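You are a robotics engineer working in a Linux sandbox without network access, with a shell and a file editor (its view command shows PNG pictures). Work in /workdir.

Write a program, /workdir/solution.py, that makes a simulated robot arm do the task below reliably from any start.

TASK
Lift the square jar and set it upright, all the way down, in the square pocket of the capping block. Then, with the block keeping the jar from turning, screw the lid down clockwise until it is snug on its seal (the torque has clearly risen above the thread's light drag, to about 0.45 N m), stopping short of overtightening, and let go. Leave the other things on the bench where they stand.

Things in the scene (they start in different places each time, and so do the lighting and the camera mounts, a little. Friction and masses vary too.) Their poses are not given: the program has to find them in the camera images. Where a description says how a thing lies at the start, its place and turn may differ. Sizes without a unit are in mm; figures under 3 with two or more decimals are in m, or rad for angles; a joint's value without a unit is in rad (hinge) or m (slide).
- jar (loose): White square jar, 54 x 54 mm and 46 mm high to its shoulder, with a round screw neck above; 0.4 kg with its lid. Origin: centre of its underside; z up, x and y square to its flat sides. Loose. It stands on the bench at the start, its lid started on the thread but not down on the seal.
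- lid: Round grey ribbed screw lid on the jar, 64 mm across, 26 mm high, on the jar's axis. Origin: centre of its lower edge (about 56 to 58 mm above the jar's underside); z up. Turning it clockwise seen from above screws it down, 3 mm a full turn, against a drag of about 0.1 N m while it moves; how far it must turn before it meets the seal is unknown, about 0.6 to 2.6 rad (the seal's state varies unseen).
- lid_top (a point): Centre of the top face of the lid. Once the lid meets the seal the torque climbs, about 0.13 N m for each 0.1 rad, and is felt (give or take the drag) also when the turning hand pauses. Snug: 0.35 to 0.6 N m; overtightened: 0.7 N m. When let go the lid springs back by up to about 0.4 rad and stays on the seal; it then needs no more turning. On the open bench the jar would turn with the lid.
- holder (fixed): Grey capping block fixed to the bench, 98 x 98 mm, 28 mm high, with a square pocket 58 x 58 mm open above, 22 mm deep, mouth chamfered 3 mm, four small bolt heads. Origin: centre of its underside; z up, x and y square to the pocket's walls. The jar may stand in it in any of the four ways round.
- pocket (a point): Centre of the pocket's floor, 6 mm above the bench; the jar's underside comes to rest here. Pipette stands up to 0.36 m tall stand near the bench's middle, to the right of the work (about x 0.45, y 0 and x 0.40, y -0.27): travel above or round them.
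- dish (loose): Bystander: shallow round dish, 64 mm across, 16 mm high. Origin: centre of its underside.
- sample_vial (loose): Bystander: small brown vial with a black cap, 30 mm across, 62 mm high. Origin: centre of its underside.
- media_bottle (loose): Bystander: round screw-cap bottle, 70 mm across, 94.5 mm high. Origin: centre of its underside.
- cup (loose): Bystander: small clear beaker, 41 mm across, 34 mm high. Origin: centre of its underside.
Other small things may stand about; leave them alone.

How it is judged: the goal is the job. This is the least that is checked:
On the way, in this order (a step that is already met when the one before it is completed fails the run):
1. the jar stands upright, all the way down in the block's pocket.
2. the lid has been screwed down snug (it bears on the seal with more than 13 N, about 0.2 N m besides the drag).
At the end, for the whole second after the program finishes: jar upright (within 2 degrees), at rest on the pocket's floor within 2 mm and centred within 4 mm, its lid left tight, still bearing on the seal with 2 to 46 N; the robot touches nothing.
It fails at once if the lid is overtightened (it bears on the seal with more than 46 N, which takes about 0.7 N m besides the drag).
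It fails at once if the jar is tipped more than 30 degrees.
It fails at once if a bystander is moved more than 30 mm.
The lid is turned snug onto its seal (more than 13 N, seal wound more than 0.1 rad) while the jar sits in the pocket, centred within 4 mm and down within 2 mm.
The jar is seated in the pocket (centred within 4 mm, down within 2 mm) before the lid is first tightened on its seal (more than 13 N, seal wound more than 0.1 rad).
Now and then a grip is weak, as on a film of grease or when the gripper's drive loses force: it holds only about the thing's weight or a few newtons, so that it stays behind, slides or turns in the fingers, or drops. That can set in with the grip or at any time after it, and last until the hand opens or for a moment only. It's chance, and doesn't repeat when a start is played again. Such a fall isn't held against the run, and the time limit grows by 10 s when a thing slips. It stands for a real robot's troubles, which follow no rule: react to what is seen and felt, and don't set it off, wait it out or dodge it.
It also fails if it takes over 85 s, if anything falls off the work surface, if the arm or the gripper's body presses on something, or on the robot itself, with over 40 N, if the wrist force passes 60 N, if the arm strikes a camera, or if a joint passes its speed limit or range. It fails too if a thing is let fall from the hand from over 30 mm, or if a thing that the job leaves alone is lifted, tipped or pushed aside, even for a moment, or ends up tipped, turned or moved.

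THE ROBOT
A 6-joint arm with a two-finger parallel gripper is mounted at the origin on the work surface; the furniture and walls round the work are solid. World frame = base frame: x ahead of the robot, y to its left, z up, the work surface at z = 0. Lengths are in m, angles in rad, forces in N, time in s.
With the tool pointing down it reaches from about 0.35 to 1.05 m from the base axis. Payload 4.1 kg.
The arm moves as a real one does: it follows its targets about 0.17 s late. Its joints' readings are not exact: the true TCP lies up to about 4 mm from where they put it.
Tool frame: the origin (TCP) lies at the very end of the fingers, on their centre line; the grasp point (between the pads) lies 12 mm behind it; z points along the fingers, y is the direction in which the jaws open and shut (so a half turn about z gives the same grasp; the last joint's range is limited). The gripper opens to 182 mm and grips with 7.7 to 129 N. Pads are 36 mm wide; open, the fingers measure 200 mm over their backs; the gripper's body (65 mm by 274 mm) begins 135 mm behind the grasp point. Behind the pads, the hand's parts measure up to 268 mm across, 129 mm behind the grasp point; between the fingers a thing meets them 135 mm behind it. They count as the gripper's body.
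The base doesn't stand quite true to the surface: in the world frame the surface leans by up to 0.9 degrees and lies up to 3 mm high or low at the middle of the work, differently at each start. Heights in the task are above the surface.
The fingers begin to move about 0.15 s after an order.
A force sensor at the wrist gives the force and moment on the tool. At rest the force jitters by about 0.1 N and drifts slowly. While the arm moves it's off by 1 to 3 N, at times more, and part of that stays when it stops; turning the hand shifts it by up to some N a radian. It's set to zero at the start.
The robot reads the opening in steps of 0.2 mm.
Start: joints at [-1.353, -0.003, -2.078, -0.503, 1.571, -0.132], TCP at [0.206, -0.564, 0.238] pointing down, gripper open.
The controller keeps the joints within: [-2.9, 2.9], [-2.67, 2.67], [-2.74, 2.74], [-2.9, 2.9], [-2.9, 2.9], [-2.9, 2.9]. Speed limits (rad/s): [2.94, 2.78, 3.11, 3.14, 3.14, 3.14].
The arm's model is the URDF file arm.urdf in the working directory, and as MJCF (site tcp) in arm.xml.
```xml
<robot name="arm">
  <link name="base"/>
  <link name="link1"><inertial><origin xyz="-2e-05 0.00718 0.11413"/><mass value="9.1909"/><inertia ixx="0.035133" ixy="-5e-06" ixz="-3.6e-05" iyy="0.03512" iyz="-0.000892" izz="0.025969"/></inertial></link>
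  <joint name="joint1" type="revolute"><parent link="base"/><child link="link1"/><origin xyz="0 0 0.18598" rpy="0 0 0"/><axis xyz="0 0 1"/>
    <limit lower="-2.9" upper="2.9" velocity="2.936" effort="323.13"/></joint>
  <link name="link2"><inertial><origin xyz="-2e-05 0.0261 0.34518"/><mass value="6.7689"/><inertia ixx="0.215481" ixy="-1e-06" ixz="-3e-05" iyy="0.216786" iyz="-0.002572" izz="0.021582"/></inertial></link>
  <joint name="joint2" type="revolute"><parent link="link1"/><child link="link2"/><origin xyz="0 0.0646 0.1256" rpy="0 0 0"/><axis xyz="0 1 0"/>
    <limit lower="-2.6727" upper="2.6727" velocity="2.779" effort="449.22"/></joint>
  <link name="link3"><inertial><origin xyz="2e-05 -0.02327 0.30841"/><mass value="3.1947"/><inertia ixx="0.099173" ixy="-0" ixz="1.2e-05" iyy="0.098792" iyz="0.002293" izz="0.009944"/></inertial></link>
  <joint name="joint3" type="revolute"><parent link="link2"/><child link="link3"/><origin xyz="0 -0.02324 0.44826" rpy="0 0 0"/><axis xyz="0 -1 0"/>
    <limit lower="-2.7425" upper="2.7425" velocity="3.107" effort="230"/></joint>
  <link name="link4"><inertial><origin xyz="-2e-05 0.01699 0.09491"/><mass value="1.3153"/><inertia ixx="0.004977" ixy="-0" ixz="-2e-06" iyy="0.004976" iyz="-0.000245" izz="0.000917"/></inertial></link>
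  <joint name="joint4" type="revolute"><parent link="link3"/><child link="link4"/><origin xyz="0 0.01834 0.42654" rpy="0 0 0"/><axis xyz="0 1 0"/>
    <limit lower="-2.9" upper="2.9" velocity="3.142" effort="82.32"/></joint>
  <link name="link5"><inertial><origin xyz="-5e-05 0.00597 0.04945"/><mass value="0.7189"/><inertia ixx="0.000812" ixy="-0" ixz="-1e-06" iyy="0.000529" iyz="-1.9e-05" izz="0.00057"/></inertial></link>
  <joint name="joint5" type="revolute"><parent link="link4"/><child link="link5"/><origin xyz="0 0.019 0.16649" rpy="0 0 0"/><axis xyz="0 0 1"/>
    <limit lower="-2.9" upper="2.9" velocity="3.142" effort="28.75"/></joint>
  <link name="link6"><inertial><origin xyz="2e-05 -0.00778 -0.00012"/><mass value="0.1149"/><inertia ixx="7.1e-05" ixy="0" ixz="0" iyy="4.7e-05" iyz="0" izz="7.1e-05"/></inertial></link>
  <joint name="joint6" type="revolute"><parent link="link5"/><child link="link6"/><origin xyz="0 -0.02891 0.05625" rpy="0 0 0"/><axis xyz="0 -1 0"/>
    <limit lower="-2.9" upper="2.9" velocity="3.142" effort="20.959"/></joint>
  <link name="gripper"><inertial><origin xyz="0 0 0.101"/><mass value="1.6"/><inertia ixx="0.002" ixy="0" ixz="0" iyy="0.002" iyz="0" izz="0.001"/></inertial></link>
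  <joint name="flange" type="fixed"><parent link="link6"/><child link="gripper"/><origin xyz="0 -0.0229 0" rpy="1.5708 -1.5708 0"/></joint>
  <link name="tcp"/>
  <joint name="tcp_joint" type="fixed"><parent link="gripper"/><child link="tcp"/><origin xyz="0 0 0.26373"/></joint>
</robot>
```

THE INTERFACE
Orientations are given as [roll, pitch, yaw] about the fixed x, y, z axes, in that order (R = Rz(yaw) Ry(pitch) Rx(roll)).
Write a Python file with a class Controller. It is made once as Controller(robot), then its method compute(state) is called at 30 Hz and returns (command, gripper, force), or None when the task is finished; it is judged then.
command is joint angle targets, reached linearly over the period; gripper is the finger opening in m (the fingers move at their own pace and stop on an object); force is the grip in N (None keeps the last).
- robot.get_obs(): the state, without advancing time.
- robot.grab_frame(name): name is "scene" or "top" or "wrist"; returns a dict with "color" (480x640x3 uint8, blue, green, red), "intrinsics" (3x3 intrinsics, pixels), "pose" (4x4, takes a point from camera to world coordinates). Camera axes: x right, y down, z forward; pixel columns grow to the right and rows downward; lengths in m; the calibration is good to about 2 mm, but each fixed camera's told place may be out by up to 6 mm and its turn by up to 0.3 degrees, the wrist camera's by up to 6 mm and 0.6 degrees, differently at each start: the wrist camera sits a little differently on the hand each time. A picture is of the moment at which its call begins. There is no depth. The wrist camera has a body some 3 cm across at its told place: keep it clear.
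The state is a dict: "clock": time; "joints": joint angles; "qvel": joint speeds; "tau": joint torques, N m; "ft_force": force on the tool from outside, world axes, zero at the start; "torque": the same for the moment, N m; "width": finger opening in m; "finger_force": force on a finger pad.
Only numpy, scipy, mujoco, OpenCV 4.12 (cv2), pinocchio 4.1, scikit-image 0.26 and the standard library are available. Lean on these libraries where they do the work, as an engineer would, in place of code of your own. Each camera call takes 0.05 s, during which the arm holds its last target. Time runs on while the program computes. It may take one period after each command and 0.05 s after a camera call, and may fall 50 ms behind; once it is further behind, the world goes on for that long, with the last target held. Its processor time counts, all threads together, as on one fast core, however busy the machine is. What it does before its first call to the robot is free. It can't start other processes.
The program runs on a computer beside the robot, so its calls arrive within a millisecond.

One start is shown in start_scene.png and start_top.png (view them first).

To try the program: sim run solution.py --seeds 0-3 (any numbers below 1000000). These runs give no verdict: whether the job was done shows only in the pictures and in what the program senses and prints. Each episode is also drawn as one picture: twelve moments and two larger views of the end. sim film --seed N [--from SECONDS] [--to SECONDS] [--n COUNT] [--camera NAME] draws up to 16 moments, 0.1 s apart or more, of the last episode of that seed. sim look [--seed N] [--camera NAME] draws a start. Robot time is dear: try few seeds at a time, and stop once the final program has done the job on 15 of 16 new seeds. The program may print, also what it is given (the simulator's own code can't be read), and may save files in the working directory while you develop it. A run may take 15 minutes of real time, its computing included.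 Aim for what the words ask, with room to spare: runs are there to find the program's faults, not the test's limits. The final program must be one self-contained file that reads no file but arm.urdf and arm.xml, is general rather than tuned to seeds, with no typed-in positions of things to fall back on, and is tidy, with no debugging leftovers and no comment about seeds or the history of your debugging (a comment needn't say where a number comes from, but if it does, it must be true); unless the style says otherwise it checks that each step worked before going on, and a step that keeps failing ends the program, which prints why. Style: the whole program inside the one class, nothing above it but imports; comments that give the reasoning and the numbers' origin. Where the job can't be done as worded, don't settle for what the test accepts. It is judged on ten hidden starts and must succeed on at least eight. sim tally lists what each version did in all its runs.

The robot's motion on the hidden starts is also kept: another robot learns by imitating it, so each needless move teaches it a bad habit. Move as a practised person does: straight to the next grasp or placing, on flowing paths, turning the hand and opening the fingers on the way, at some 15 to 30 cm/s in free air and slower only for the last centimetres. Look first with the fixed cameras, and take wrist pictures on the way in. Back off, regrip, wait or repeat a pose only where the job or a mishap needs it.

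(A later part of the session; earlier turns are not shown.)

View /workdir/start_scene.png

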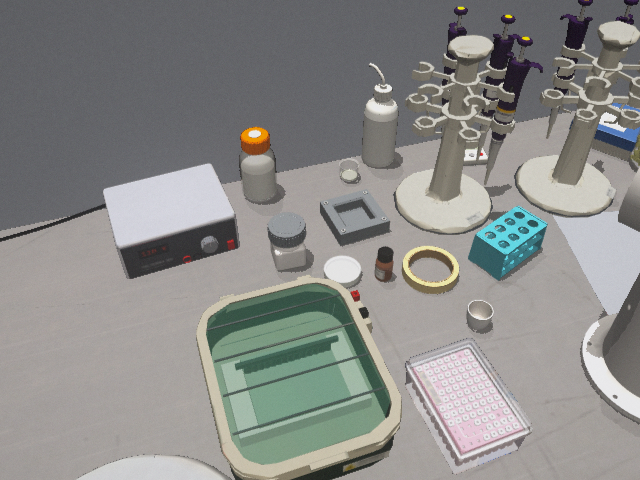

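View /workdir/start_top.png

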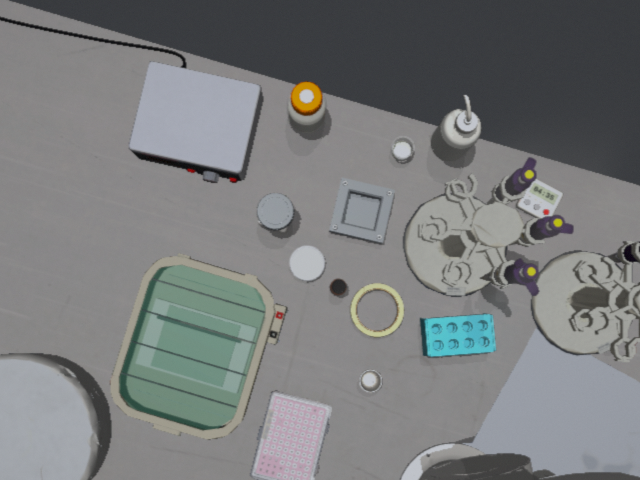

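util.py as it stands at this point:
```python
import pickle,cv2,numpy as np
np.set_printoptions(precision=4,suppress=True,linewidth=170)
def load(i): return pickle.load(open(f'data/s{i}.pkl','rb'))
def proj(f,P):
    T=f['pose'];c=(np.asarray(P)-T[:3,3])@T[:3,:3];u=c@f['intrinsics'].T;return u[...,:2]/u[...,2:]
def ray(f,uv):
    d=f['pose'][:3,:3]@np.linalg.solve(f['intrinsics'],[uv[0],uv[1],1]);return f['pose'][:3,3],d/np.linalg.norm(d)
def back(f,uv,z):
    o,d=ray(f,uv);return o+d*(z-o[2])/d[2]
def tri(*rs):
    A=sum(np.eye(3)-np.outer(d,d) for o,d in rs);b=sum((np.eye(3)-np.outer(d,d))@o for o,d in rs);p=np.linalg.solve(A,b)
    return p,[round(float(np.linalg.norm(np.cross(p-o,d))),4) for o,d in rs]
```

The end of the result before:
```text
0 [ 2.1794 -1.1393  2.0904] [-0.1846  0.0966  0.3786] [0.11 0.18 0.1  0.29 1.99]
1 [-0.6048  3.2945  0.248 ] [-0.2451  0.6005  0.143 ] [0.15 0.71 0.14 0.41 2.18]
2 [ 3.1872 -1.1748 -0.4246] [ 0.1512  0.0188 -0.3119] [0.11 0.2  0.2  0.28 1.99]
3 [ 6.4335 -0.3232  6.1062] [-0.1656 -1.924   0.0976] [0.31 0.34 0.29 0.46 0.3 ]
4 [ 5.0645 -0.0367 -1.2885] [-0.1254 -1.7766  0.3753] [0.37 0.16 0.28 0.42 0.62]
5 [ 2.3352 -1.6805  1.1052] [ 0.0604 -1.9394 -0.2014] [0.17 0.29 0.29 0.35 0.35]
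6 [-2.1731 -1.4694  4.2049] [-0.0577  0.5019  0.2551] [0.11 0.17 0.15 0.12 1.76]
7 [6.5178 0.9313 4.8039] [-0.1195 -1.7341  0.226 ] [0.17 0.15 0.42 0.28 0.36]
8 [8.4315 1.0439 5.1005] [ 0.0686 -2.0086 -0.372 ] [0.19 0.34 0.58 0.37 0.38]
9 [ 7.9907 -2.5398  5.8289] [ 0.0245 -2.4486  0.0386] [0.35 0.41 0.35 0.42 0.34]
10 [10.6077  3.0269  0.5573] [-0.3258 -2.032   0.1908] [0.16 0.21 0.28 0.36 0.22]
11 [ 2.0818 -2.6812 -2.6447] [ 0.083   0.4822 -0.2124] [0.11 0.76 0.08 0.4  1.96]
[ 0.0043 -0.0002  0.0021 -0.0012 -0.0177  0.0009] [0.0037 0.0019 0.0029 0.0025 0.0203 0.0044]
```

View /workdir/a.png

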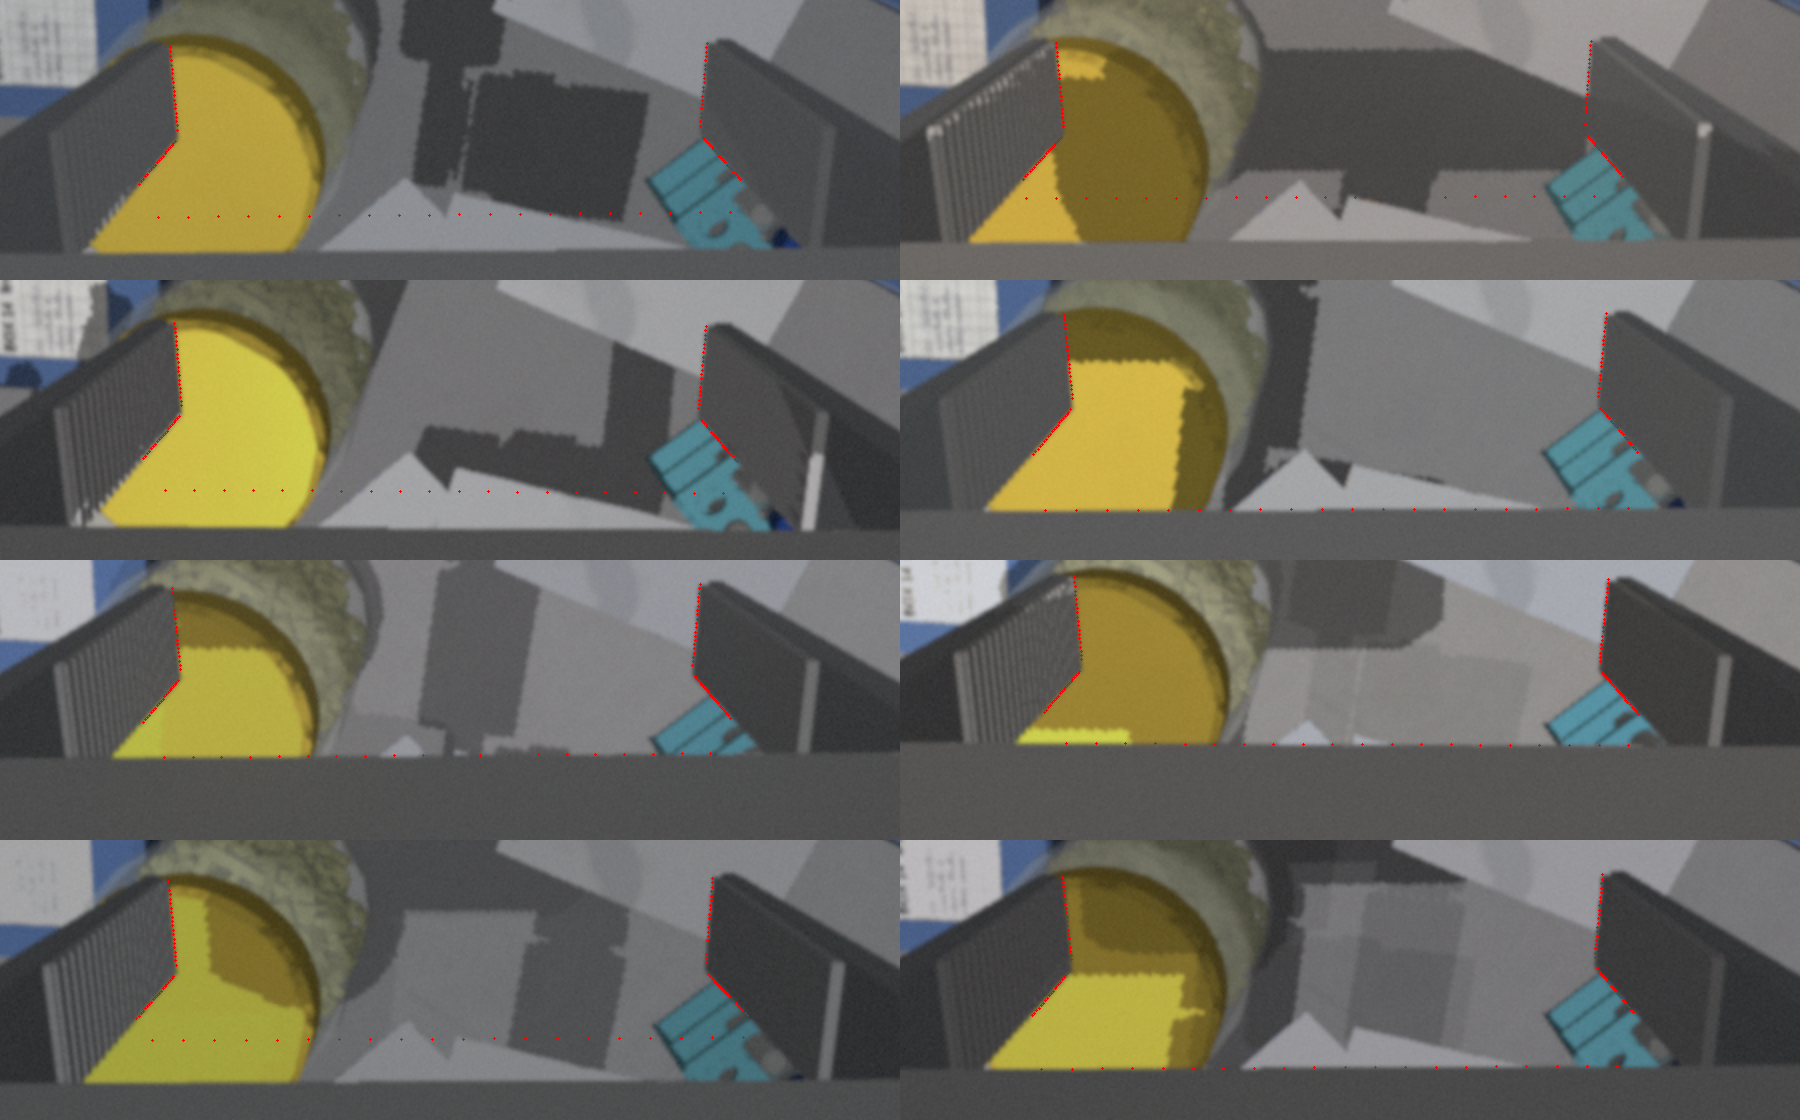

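```bash
cd /workdir; for b in .027 .028; do sed "s/(.0325,/($b,/g" cal.py > c2.py; python3 c2.py; done
cat > explore.py <<'E'
import numpy as np, pickle, mujoco, cv2, sys
sys.path.insert(0,'/workdir')
class Controller:
    def __init__(s, robot):
        s.r=robot; s.m=mujoco.MjModel.from_xml_path('arm.xml'); s.d=mujoco.MjData(s.m); s.g=s.run(); s.log=[];s.fr=[];s.w=.182;s.f=40
    def fk(s,q):
        s.d.qpos[:]=q;mujoco.mj_kinematics(s.m,s.d);mujoco.mj_comPos(s.m,s.d);return s.d.site_xpos[0].copy(),s.d.site_xmat[0].reshape(3,3).copy()
    def ik(s,x):
        c,n=np.cos(x[3]),np.sin(x[3]);R=np.array([[c,n,0],[n,-c,0],[0,0,-1]]);J=np.zeros((6,6))
        for _ in range(3):
            p,Q=s.fk(s.q);mujoco.mj_jacSite(s.m,s.d,J[:3],J[3:],0);s.q=s.q+np.linalg.solve(J,np.r_[x[:3]-p,.5*np.cross(Q.T,R.T).sum(0)])
    def compute(s, st):
        s.st=st
        if next(s.g,1): return None
        s.ik(s.x);s.log.append(dict(st,x=s.x.copy()));return s.q,s.w,s.f
    def go(s,x,T,n=0):
        a=s.x.copy();N=int(T*30)
        for i in range(1,N+1):
            u=i/N;s.x=a+(np.array(x)-a)*u*u*(3-2*u)
            if n and i%n==0: s.snap()
            yield
    def snap(s):
        st=s.r.get_obs();s.fr.append(dict(s.r.grab_frame('wrist'),st=st))
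    def run(s):
        s.q=s.st['joints'].copy();p,R=s.fk(s.q);s.x=np.r_[p,np.arctan2(R[1,0],R[0,0])];s.snap()
        J=[.546,.302];H=[.504,.172]
        yield from s.go([*p[:2],.43,s.x[3]],1.2)
        yield from s.go([.5,-.15,.43,0],2)
        s.w=.11
        yield from s.go([*J,.43,1.3],2,20)
        yield from s.go([*J,.11,1.3],2,10)
        yield from s.go(s.x,.5,15)
        yield from s.go([*J,.062,1.3],1)
        yield from s.go(s.x,.5,15)
        s.w=.04
        yield from s.go(s.x,1.5,45)
        yield from s.go([*J,.11,1.3],1)
        yield from s.go(s.x,.5,15)
        yield from s.go([*H,.11,1.3],1.5,15)
        yield from s.go(s.x,.5,15)
        yield from s.go([*J,.11,1.3],1.5)
        yield from s.go([*J,.11,.5],1.2)
        yield from s.go([*J,.11,1.3],1.2)
        yield from s.go([*J,.062,1.3],1)
        yield from s.go(s.x,.3)
        s.w=.09
        yield from s.go(s.x,1)
        pickle.dump((s.log,s.fr),open('data/ex.pkl','wb'))
E
sim run explore.py --seeds 2
python3 -c "
from util import *
log,fr=pickle.load(open('data/ex.pkl','rb'))
print(len(fr))
cv2.imwrite('a.png',np.vstack([np.hstack([fr[k]['color'][:380] for k in r]) for r in ((2,3,6),(7,8,10),(12,15,17))]))
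for l in log[::4]: print(round(l['clock'],2),l['x'].round(3),l['ft_force'].round(1),l['torque'].round(3),round(l['width'],4),round(l['finger_force'],1))
"
```

View /workdir/a.png

```text
0 [ 2.2662 -1.0724  2.1434] [-0.1665  0.0745  0.3734] [0.11 0.18 0.11 0.26 0.24]
1 [1.2471 3.549  0.9939] [-0.1906  0.1268  0.1428] [0.11 0.66 0.19 0.42 0.26]
2 [ 3.7431 -1.1111 -0.1447] [ 0.1602 -0.1259 -0.3031] [0.08 0.18 0.24 0.27 0.21]
3 [-1.616  -0.4065  2.8017] [-0.1872  0.165   0.108 ] [0.21 0.15 0.06 0.21 0.35]
4 [-3.4019 -0.4481 -4.5133] [-0.1905  0.3444  0.3412] [0.24 0.15 0.09 0.12 0.69]
5 [-6.0639 -1.6135 -2.045 ] [ 0.056   0.185  -0.1792] [0.08 0.21 0.14 0.15 0.26]
6 [-0.9291 -1.3857  4.6866] [-0.0475  0.1758  0.2709] [0.13 0.15 0.11 0.12 0.25]
7 [-1.6625  1.2502  1.5412] [-0.058   0.3771  0.2561] [0.1  0.14 0.12 0.16 0.43]
8 [0.3253 1.4287 1.7709] [ 0.116   0.0907 -0.3139] [0.08 0.15 0.32 0.13 0.28]
9 [-0.1328 -2.5998  2.5242] [ 0.0142 -0.338   0.0375] [0.07 0.19 0.09 0.14 0.37]
10 [ 2.2793  2.8651 -2.8203] [-0.3627  0.0769  0.205 ] [0.11 0.17 0.08 0.13 0.23]
11 [ 3.7894 -2.7874 -1.9657] [ 0.0907  0.0511 -0.2705] [0.12 0.72 0.13 0.43 0.17]
[-0.     -0.0002  0.0004 -0.0011  0.0018  0.001 ] [0.0028 0.002  0.0026 0.0026 0.0032 0.0043]
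0 [ 3.7526 -1.0147  2.7086] [-0.1574 -0.3007  0.3764] [0.14 0.18 0.11 0.26 0.22]
1 [2.7231 3.5647 1.609 ] [-0.1835 -0.2502  0.1414] [0.11 0.69 0.21 0.47 0.25]
2 [ 5.2854 -1.2878  0.4591] [ 0.1356 -0.5226 -0.3327] [0.1  0.2  0.21 0.26 0.2 ]
3 [-0.1589 -0.443   3.3994] [-0.1945 -0.209   0.1076] [0.22 0.13 0.06 0.21 0.34]
4 [-1.8596 -0.2173 -3.9277] [-0.1527 -0.0406  0.3669] [0.3  0.13 0.09 0.16 0.68]
5 [-4.5316 -1.6956 -1.4961] [ 0.042  -0.1955 -0.1891] [0.11 0.17 0.1  0.16 0.28]
6 [ 0.5106 -1.4069  5.2674] [-0.0506 -0.1919  0.2613] [0.12 0.17 0.07 0.14 0.24]
7 [-0.1704  1.3177  2.1478] [-0.0471 -0.0058  0.2631] [0.07 0.14 0.16 0.12 0.41]
8 [1.7987 1.3463 2.3672] [ 0.1063 -0.2857 -0.3282] [0.08 0.15 0.33 0.16 0.28]
9 [ 1.4489 -2.6275  3.1062] [ 0.0156 -0.7463  0.0294] [0.1  0.18 0.14 0.2  0.37]
10 [ 3.7692  2.785  -2.2024] [-0.3722 -0.2949  0.1895] [0.09 0.16 0.06 0.16 0.22]
11 [ 5.3518 -2.9149 -1.4133] [ 0.0636 -0.3367 -0.2795] [0.1  0.79 0.17 0.39 0.17]
[ 0.0015 -0.0002  0.001  -0.0012 -0.0049  0.0009] [0.0028 0.002  0.0026 0.0025 0.0033 0.0045]
seed 2: ran (22.6 s)
  peaks (forces smoothed over 0.04 s; joint_speed as a share of its limit): {'wrist_N': 8.14, 'joint_speed': 0.31}
seed 2 drawn, picture: /workdir/pics/film_13_2.png
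1 run
18
0.0 [ 0.206 -0.563  0.238 -1.221] [0. 0. 0.] [-0.     0.002  0.002] 0.1822 0.0
0.18 [ 0.206 -0.563  0.248 -1.221] [-0.  -0.1  0.1] [-0.    -0.016  0.003] 0.1822 0.0
0.32 [ 0.206 -0.563  0.268 -1.221] [-0.3  0.5 -2.7] [0.059 0.009 0.001] 0.182 0.0
0.45 [ 0.206 -0.563  0.295 -1.221] [ 0.3 -0.5 -1.3] [-0.028 -0.009  0.001] 0.182 0.0
0.58 [ 0.206 -0.563  0.326 -1.221] [ 0.6  0.  -0.4] [-0.016  0.003  0.005] 0.182 0.0
0.72 [ 0.206 -0.563  0.358 -1.221] [ 0.5 -0.   0.3] [0.021 0.011 0.005] 0.182 0.0
0.85 [ 0.206 -0.563  0.387 -1.221] [ 0.1 -0.1  0.1] [ 0.003 -0.006  0.014] 0.182 0.0
0.98 [ 0.206 -0.563  0.411 -1.221] [-0.3  0.1  1.3] [-0.002 -0.003  0.004] 0.182 0.0
1.12 [ 0.206 -0.563  0.426 -1.221] [ 0.3 -0.2  0.9] [-0.005  0.002 -0.001] 0.182 0.0
1.25 [ 0.206 -0.563  0.43  -1.22 ] [ 0.  -0.2  0.6] [ 0.     0.003 -0.009] 0.182 0.0
1.38 [ 0.211 -0.555  0.43  -1.197] [ 0.3 -0.6  0.4] [-0.023 -0.014 -0.01 ] 0.182 0.0
1.52 [ 0.223 -0.538  0.43  -1.147] [-0.5 -0.8 -1.6] [-0.065  0.114  0.003] 0.182 0.0
1.65 [ 0.241 -0.513  0.43  -1.074] [-0.8 -1.1  0.8] [-0.099  0.07  -0.008] 0.182 0.0
1.78 [ 0.263 -0.482  0.43  -0.982] [-0.3 -0.4 -1. ] [-0.038  0.048 -0.009] 0.182 0.0
1.92 [ 0.289 -0.447  0.43  -0.877] [-1.3 -1.   1.1] [-0.059  0.038  0.004] 0.182 0.0
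2.05 [ 0.316 -0.408  0.43  -0.762] [ 0.  -1.1  0.2] [-0.022  0.025 -0.012] 0.182 0.0
2.18 [ 0.345 -0.367  0.43  -0.641] [ 0.4  1.8 -0.2] [-0.017  0.023 -0.02 ] 0.182 0.0
2.32 [ 0.375 -0.326  0.43  -0.519] [ 0.4  0.2 -0.5] [0.011 0.024 0.004] 0.182 0.0
2.45 [ 0.403 -0.286  0.43  -0.401] [-0.5  0.1 -0.2] [0.028 0.001 0.011] 0.182 0.0
2.58 [ 0.43  -0.248  0.43  -0.29 ] [-0.1  0.9  0.3] [ 0.022 -0.019  0.005] 0.182 0.0
2.72 [ 0.454 -0.215  0.43  -0.191] [ 0.2  1.2 -1.3] [ 0.033 -0.043 -0.002] 0.182 0.0
2.85 [ 0.474 -0.187  0.43  -0.108] [-0.6  1.5  0.4] [ 0.058 -0.035  0.002] 0.182 0.0
2.98 [ 0.489 -0.166  0.43  -0.046] [ 0.4  0.9 -0.3] [ 0.061 -0.051 -0.009] 0.182 0.0
3.12 [ 0.498 -0.153  0.43  -0.009] [0.7 1.5 0. ] [ 0.07  -0.09  -0.023] 0.182 0.0
3.25 [ 0.5   -0.15   0.43   0.001] [-0.1  1.3 -0.2] [ 0.082 -0.041  0.008] 0.182 0.0
3.38 [ 0.501 -0.141  0.43   0.026] [0.3 0.6 0.3] [ 0.013 -0.067 -0.003] 0.182 0.0
3.52 [ 0.503 -0.123  0.43   0.079] [0.2 0.1 0.5] [-0.103 -0.003  0.002] 0.1627 0.0
3.65 [ 0.506 -0.096  0.43   0.157] [-0.  -1.2 -0.9] [-0.14  -0.009 -0.018] 0.1303 0.0
3.78 [ 0.509 -0.062  0.43   0.254] [-1.   0.6  0.5] [-0.086 -0.01  -0.   ] 0.1114 0.0
3.97 [ 0.513 -0.023  0.43   0.366] [0.6 2.9 0. ] [ 0.204 -0.018  0.015] 0.1101 0.0
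4.1 [0.517 0.02  0.43  0.489] [-0.1 -1.1  0. ] [-0.125  0.008 -0.023] 0.1099 0.0
4.23 [0.522 0.065 0.43  0.618] [-0.5  0.3  0.7] [-0.073  0.03   0.012] 0.1099 0.0
4.37 [0.526 0.11  0.43  0.747] [-1.9  0.9 -0.8] [-0.021  0.017  0.009] 0.1099 0.0
4.5 [0.531 0.154 0.43  0.873] [-2.   1.8  1.6] [ 0.008 -0.035 -0.006] 0.1099 0.0
4.68 [0.535 0.195 0.43  0.991] [-0.6  2.8  1.4] [ 0.256 -0.039  0.017] 0.1099 0.0
4.82 [0.539 0.231 0.43  1.097] [-0.   1.1 -0.3] [-0.079  0.002 -0.002] 0.1099 0.0
4.95 [0.542 0.262 0.43  1.185] [-0.7  0.8 -0.6] [ 0.005 -0.     0.021] 0.1099 0.0
5.08 [0.544 0.285 0.43  1.251] [-0.4  1.3 -1.3] [0.078 0.001 0.007] 0.1099 0.0
5.22 [0.546 0.299 0.43  1.291] [-0.5  1.1 -1.1] [ 0.076 -0.003 -0.011] 0.1099 0.0
5.4 [0.546 0.302 0.43  1.3  ] [-0.9  2.3  0.1] [ 0.113 -0.021  0.002] 0.1099 0.0
5.53 [0.546 0.302 0.424 1.3  ] [-1.2  1.   0.2] [0.041 0.006 0.029] 0.1099 0.0
5.67 [0.546 0.302 0.411 1.3  ] [-0.6  0.4  1.1] [-0.01  -0.002  0.01 ] 0.1099 0.0
5.85 [0.546 0.302 0.391 1.3  ] [-1.3  0.2 -0.1] [-0.03   0.041  0.001] 0.1099 0.0
5.98 [0.546 0.302 0.367 1.3  ] [-0.7  0.8  0.6] [0.016 0.008 0.008] 0.1099 0.0
6.17 [0.546 0.302 0.34  1.3  ] [-0.7  0.8 -0.2] [-0.006 -0.055  0.013] 0.1099 0.0
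6.3 [0.546 0.302 0.31  1.3  ] [-0.1  0.5  1. ] [-0.003  0.001  0.001] 0.1099 0.0
6.43 [0.546 0.302 0.278 1.3  ] [-0.5  0.7  0.3] [-0.024  0.003 -0.001] 0.1099 0.0
6.62 [0.546 0.302 0.246 1.3  ] [-1.5 -0.4 -1.6] [-0.025  0.048  0.001] 0.1099 0.0
6.75 [0.546 0.302 0.215 1.3  ] [0.3 1.2 1. ] [-0.013 -0.035 -0.009] 0.1099 0.0
6.93 [0.546 0.302 0.186 1.3  ] [-0.2  1.  -0.2] [-0.008 -0.065  0.007] 0.1099 0.0
7.07 [0.546 0.302 0.16  1.3  ] [-1.   1.   0.6] [-0.002 -0.012  0.005] 0.1099 0.0
7.2 [0.546 0.302 0.138 1.3  ] [-0.6  0.6  0.2] [-0.006 -0.019  0.025] 0.1099 0.0
7.38 [0.546 0.302 0.122 1.3  ] [-1.5  0.7 -1.1] [-0.007  0.037  0.022] 0.1099 0.0
7.52 [0.546 0.302 0.112 1.3  ] [-0.2  0.9  0. ] [-0.012 -0.027 -0.001] 0.1099 0.0
7.7 [0.546 0.302 0.11  1.3  ] [-0.8  0.8 -1. ] [-0.007 -0.019  0.009] 0.1099 0.0
7.83 [0.546 0.302 0.11  1.3  ] [-1.   0.5 -0.3] [-0.024 -0.024  0.011] 0.1099 0.0
7.97 [0.546 0.302 0.11  1.3  ] [-0.8  0.6  0.2] [ 0.01  -0.023  0.01 ] 0.1099 0.0
8.1 [0.546 0.302 0.11  1.3  ] [-0.8  0.6  0.3] [-0.01  -0.01   0.007] 0.1099 0.0
8.28 [0.546 0.302 0.109 1.3  ] [-0.4 -0.1  0.1] [-0.104 -0.044  0.004] 0.1099 0.0
8.42 [0.546 0.302 0.105 1.3  ] [-0.4  0.7  0.9] [ 0.004 -0.032  0.011] 0.1099 0.0
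8.55 [0.546 0.302 0.098 1.3  ] [-0.6  0.8  0.1] [-0.018  0.006 -0.001] 0.1099 0.0
8.68 [0.546 0.302 0.088 1.3  ] [-0.6  0.9  0.3] [-0.014 -0.014  0.014] 0.1099 0.0
8.82 [0.546 0.302 0.079 1.3  ] [-0.6  0.3  0.3] [-0.004 -0.024  0.011] 0.1099 0.0
8.95 [0.546 0.302 0.07  1.3  ] [-1.2  0.8 -0.3] [-0.002 -0.035  0.007] 0.1099 0.0
9.08 [0.546 0.302 0.064 1.3  ] [-0.7  0.6 -0.2] [-0.024 -0.007  0.029] 0.1099 0.0
9.22 [0.546 0.302 0.062 1.3  ] [-0.6  0.7 -0.8] [-0.013 -0.006  0.007] 0.1099 0.0
9.35 [0.546 0.302 0.062 1.3  ] [-0.6  0.9 -0. ] [-0.012 -0.031  0.001] 0.1099 0.0
9.48 [0.546 0.302 0.062 1.3  ] [-1.   0.8  0.3] [-0.002 -0.015  0.009] 0.1099 0.0
9.62 [0.546 0.302 0.062 1.3  ] [-1.   0.6  0.2] [-0.007 -0.014 -0.005] 0.1099 0.0
9.8 [0.546 0.302 0.062 1.3  ] [-0.9  0.6  0.3] [-0.016 -0.024 -0.006] 0.1099 0.0
9.93 [0.546 0.302 0.062 1.3  ] [-1.   0.6  0.2] [-0.009 -0.01  -0.002] 0.1099 0.0
10.07 [0.546 0.302 0.062 1.3  ] [-0.9  0.5  0.1] [ 0.002 -0.034  0.004] 0.0908 0.0
10.2 [0.546 0.302 0.062 1.3  ] [-0.8  0.6 -0.5] [ 0.221 -0.118 -0.009] 0.0635 40.0
10.33 [0.546 0.302 0.062 1.3  ] [-0.8  0.5 -0.3] [-0.086 -0.048  0.015] 0.0635 40.0
10.47 [0.546 0.302 0.062 1.3  ] [-0.8  0.4 -0.3] [-0.08  -0.065  0.005] 0.0635 40.0
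10.6 [0.546 0.302 0.062 1.3  ] [-0.9  0.4 -0.3] [-0.078 -0.05  -0.   ] 0.0635 40.0
10.73 [0.546 0.302 0.062 1.3  ] [-0.9  0.5 -0.2] [-0.083 -0.042 -0.004] 0.0635 40.0
10.87 [0.546 0.302 0.062 1.3  ] [-3.2 -0.5  7.1] [-0.316  0.653  0.002] 0.0635 40.0
11.0 [0.546 0.302 0.062 1.3  ] [-3.5 -0.6  7.7] [-0.342  0.749  0.003] 0.0635 40.0
11.13 [0.546 0.302 0.062 1.3  ] [-3.5 -0.7  7.7] [-0.339  0.749  0.019] 0.0635 40.0
11.27 [0.546 0.302 0.062 1.3  ] [-3.5 -0.7  7.7] [-0.354  0.746  0.004] 0.0635 40.0
11.45 [0.546 0.302 0.064 1.3  ] [-3.5 -0.7  7.6] [-0.337  0.729 -0.002] 0.0635 40.0
11.58 [0.546 0.302 0.07  1.3  ] [-3.4 -0.7  7.6] [-0.342  0.743 -0.012] 0.0635 40.0
11.72 [0.546 0.302 0.079 1.3  ] [-0.6  0.9 -4.7] [0.009 0.007 0.016] 0.0635 40.0
11.85 [0.546 0.302 0.088 1.3  ] [-0.4  0.3 -3.8] [ 0.016 -0.036  0.009] 0.0635 40.0
11.98 [0.546 0.302 0.098 1.3  ] [-1.5  0.9 -3.7] [-0.006  0.03  -0.016] 0.0635 40.0
12.12 [0.546 0.302 0.105 1.3  ] [-0.4  0.9 -4.2] [ 0.025 -0.07   0.005] 0.0635 40.0
12.25 [0.546 0.302 0.109 1.3  ] [-0.3  0.6 -3.8] [-0.001 -0.018  0.021] 0.0635 40.0
12.38 [0.546 0.302 0.11  1.3  ] [-0.9  0.9 -3.3] [ 0.021 -0.023  0.015] 0.0635 40.0
12.52 [0.546 0.302 0.11  1.3  ] [-1.2  1.5 -3.8] [ 0.167  0.06  -0.001] 0.0635 40.0
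12.65 [0.546 0.302 0.11  1.3  ] [-0.9  0.5 -3.9] [-0.011 -0.005 -0.013] 0.0635 40.0
12.78 [0.546 0.302 0.11  1.3  ] [-0.9  0.7 -3.8] [ 0.    -0.035  0.018] 0.0635 40.0
12.97 [0.545 0.3   0.11  1.3  ] [-0.9  0.6 -3.7] [ 0.035 -0.004  0.003] 0.0635 40.0
13.1 [0.543 0.294 0.11  1.3  ] [-1.5  1.8 -4.4] [ 0.163  0.119 -0.001] 0.0635 40.0
13.23 [0.54  0.282 0.11  1.3  ] [ 0.4  1.9 -3. ] [ 0.149 -0.164  0.01 ] 0.0635 40.0
13.37 [0.535 0.268 0.11  1.3  ] [-0.7  1.2 -4.4] [0.03 0.01 0.01] 0.0635 40.0
13.55 [0.53  0.252 0.11  1.3  ] [-0.9  1.5 -4. ] [ 0.071 -0.017  0.004] 0.0635 40.0
13.68 [0.524 0.235 0.11  1.3  ] [-0.2  1.1 -3.9] [ 0.053 -0.05  -0.012] 0.0635 40.0
13.82 [0.519 0.218 0.11  1.3  ] [-0.8  0.6 -4. ] [ 0.026 -0.008 -0.003] 0.0635 40.0
14.0 [0.514 0.202 0.11  1.3  ] [-1.6 -0.8 -3.8] [-0.172  0.039  0.029] 0.0635 40.0
14.13 [0.509 0.188 0.11  1.3  ] [-0.2  1.5 -3.2] [ 0.058 -0.047  0.015] 0.0635 40.0
14.27 [0.506 0.178 0.11  1.3  ] [-1.1  1.2 -4.1] [-0.015  0.001  0.012] 0.0635 40.0
14.4 [0.504 0.173 0.11  1.3  ] [-0.7  0.  -4.2] [-0.057 -0.003  0.007] 0.0635 40.0
14.58 [0.504 0.172 0.11  1.3  ] [-1.2  0.8 -3.7] [-0.078  0.005  0.017] 0.0635 40.0
14.72 [0.504 0.172 0.11  1.3  ] [-0.5  0.8 -3.9] [-0.006 -0.02   0.02 ] 0.0635 40.0
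14.85 [0.504 0.172 0.11  1.3  ] [-0.7  0.9 -3.9] [ 0.001 -0.018  0.012] 0.0635 40.0
14.98 [0.504 0.172 0.11  1.3  ] [-0.8  0.9 -3.9] [ 0.009 -0.022  0.029] 0.0635 40.0
15.17 [0.505 0.174 0.11  1.3  ] [-0.9  1.1 -3.9] [ 0.011 -0.008  0.008] 0.0635 40.0
15.3 [0.507 0.18  0.11  1.3  ] [-0.8  1.1 -3.9] [ 0.018 -0.012 -0.007] 0.0635 40.0
15.43 [0.51  0.192 0.11  1.3  ] [-1.6 -0.6 -4.1] [-0.215  0.084  0.006] 0.0635 40.0
15.57 [0.515 0.206 0.11  1.3  ] [-1.4  0.3 -3.4] [-0.09   0.027 -0.001] 0.0635 40.0
15.7 [0.52  0.222 0.11  1.3  ] [-0.6  0.7 -2.8] [-0.009 -0.04   0.009] 0.0635 40.0
15.83 [0.526 0.239 0.11  1.3  ] [-1.1  0.9 -3.5] [-0.005  0.     0.014] 0.0635 40.0
15.97 [0.531 0.256 0.11  1.3  ] [-0.3  0.1 -3.7] [ 0.012 -0.    -0.008] 0.0635 40.0
16.1 [0.536 0.272 0.11  1.3  ] [-1.3  1.3 -3.7] [ 0.019 -0.021  0.002] 0.0635 40.0
16.23 [0.541 0.286 0.11  1.3  ] [-0.2  0.2 -3.6] [ 0.041 -0.034 -0.004] 0.0635 40.0
16.37 [0.544 0.296 0.11  1.3  ] [-0.6  0.8 -3.4] [ 0.057 -0.033  0.004] 0.0635 40.0
16.5 [0.546 0.301 0.11  1.3  ] [-0.4  0.8 -4. ] [ 0.083 -0.032  0.005] 0.0635 40.0
16.63 [0.546 0.302 0.11  1.293] [-1.   1.4 -3.9] [ 0.107 -0.039  0.018] 0.0635 40.0
16.77 [0.546 0.302 0.11  1.241] [-1.   0.6 -3.9] [ 0.05  -0.029  0.005] 0.0635 40.0
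16.9 [0.546 0.302 0.11  1.149] [-1.1  0.3 -2.9] [ 0.019 -0.004  0.012] 0.0635 40.0
17.03 [0.546 0.302 0.11  1.031] [-0.2  0.3 -4.2] [ 0.011 -0.017 -0.008] 0.0635 40.0
17.17 [0.546 0.302 0.11  0.9  ] [-1.6  0.5 -3.8] [ 0.005 -0.008  0.011] 0.0635 40.0
17.3 [0.546 0.302 0.11  0.769] [-0.6  0.8 -3.5] [ 0.019 -0.009 -0.003] 0.0635 40.0
17.43 [0.546 0.302 0.11  0.651] [-0.6  0.8 -4.4] [0.013 0.01  0.007] 0.0635 40.0
17.57 [0.546 0.302 0.11  0.559] [-0.1  0.9 -3.9] [ 0.016 -0.014 -0.008] 0.0635 40.0
17.7 [0.546 0.302 0.11  0.507] [-0.3  0.4 -4.1] [ 0.017 -0.006  0.   ] 0.0635 40.0
17.83 [0.546 0.302 0.11  0.507] [-0.3  0.9 -3.8] [ 0.028 -0.009  0.   ] 0.0635 40.0
17.97 [0.546 0.302 0.11  0.559] [-0.3  0.6 -4. ] [ 0.019 -0.004 -0.01 ] 0.0635 40.0
18.1 [0.546 0.302 0.11  0.651] [-0.4  1.  -4. ] [ 0.005 -0.012 -0.02 ] 0.0635 40.0
18.23 [0.546 0.302 0.11  0.769] [ 0.1  0.7 -3.8] [ 0.003 -0.022 -0.012] 0.0635 40.0
18.37 [0.546 0.302 0.11  0.9  ] [-0.4  0.5 -3.4] [ 0.007 -0.007 -0.014] 0.0635 40.0
18.5 [0.546 0.302 0.11  1.031] [-0.2  1.5 -4.2] [ 0.012 -0.003 -0.011] 0.0635 40.0
18.63 [0.546 0.302 0.11  1.149] [-0.6  0.8 -4. ] [ 0.021 -0.03   0.001] 0.0635 40.0
18.77 [0.546 0.302 0.11  1.241] [-0.3  1.1 -3.7] [ 0.001 -0.024  0.009] 0.0635 40.0
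18.9 [0.546 0.302 0.11  1.293] [-0.7  0.7 -4.1] [ 0.021 -0.007  0.011] 0.0635 40.0
19.03 [0.546 0.302 0.109 1.3  ] [-1.1  0.8 -4.1] [-0.012  0.003  0.026] 0.0635 40.0
19.17 [0.546 0.302 0.105 1.3  ] [-1.1  0.9 -3.4] [ 0.012 -0.02   0.023] 0.0635 40.0
19.3 [0.546 0.302 0.098 1.3  ] [-1.5  0.3 -4.4] [-0.07   0.113  0.018] 0.0635 40.0
19.43 [0.546 0.302 0.088 1.3  ] [-1.  1. -4.] [ 0.006 -0.014 -0.003] 0.0635 40.0
19.57 [0.546 0.302 0.079 1.3  ] [-0.4  0.8 -3.3] [ 0.04  -0.064 -0.004] 0.0635 40.0
19.7 [0.546 0.302 0.07  1.3  ] [-1.2  0.5 -4.1] [0.001 0.021 0.004] 0.0635 40.0
19.83 [0.546 0.302 0.064 1.3  ] [-0.9  0.4 -4. ] [ 0.014 -0.015  0.001] 0.0635 40.0
19.97 [0.546 0.302 0.062 1.3  ] [-0.8  0.9 -4.6] [ 0.005 -0.025 -0.005] 0.0635 40.0
20.1 [0.546 0.302 0.062 1.3  ] [-1.1  0.7 -4.4] [-0.001 -0.007  0.003] 0.0635 40.0
20.23 [0.546 0.302 0.062 1.3  ] [-0.9  0.9 -3.9] [-0.004 -0.011 -0.004] 0.0635 40.0
20.37 [0.546 0.302 0.062 1.3  ] [-1.1  0.7 -3.9] [0.022 0.002 0.001] 0.0635 40.0
20.5 [0.546 0.302 0.062 1.3  ] [-1.1  0.9  0. ] [ 0.015 -0.003  0.014] 0.0688 0.0
20.63 [0.546 0.302 0.062 1.3  ] [-1.   0.8 -0.1] [-0.016  0.005  0.025] 0.0881 0.0
20.77 [0.546 0.302 0.062 1.3  ] [-0.8  0.7 -0.1] [ 0.004 -0.025  0.009] 0.0899 0.0
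20.9 [0.546 0.302 0.062 1.3  ] [-1.   0.5 -0. ] [-0.01   0.003 -0.011] 0.0899 0.0
21.03 [0.546 0.302 0.062 1.3  ] [-0.9  0.7 -0.2] [0.014 0.01  0.007] 0.0901 0.0
21.17 [0.546 0.302 0.062 1.3  ] [-0.9  0.6  0. ] [-0.017  0.002  0.013] 0.0901 0.0
```

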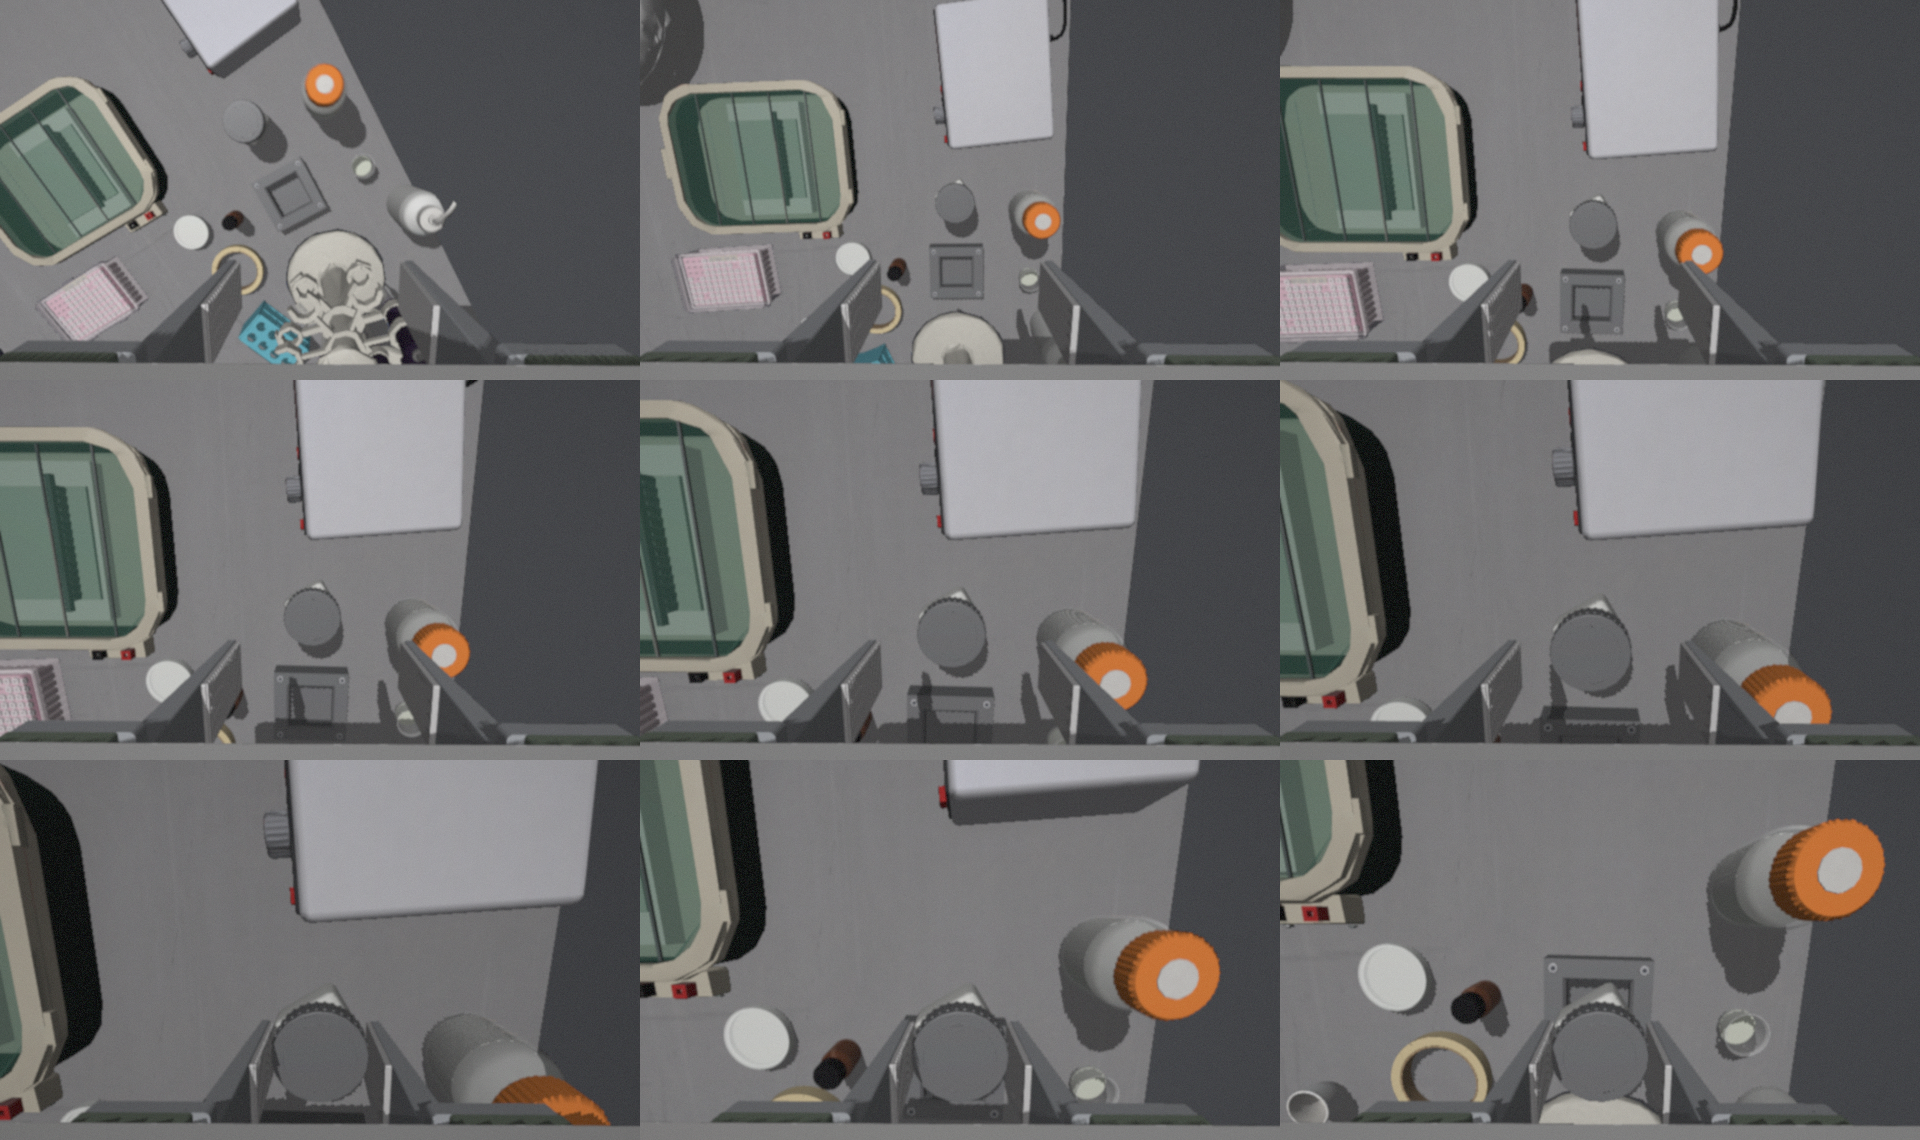

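```bash
cd /workdir; python3 -c "
from util import *
log,fr=pickle.load(open('data/ex.pkl','rb'))
def c(im,x,y,r): return cv2.convertScaleAbs(cv2.resize(im[y-r:y+r,x-r:x+r],(620,620),interpolation=cv2.INTER_CUBIC),alpha=1.7,beta=-60)
s=load(2)['scene']['color']
cv2.imwrite('a.png',np.vstack([np.hstack([c(fr[10]['color'],310,265,60),c(fr[12]['color'],320,285,65),c(fr[17]['color'],320,255,70)]),np.hstack([c(fr[6]['color'],312,300,42),c(s,262,226,36),c(s,335,222,42)])]))
"
```

View /workdir/a.png

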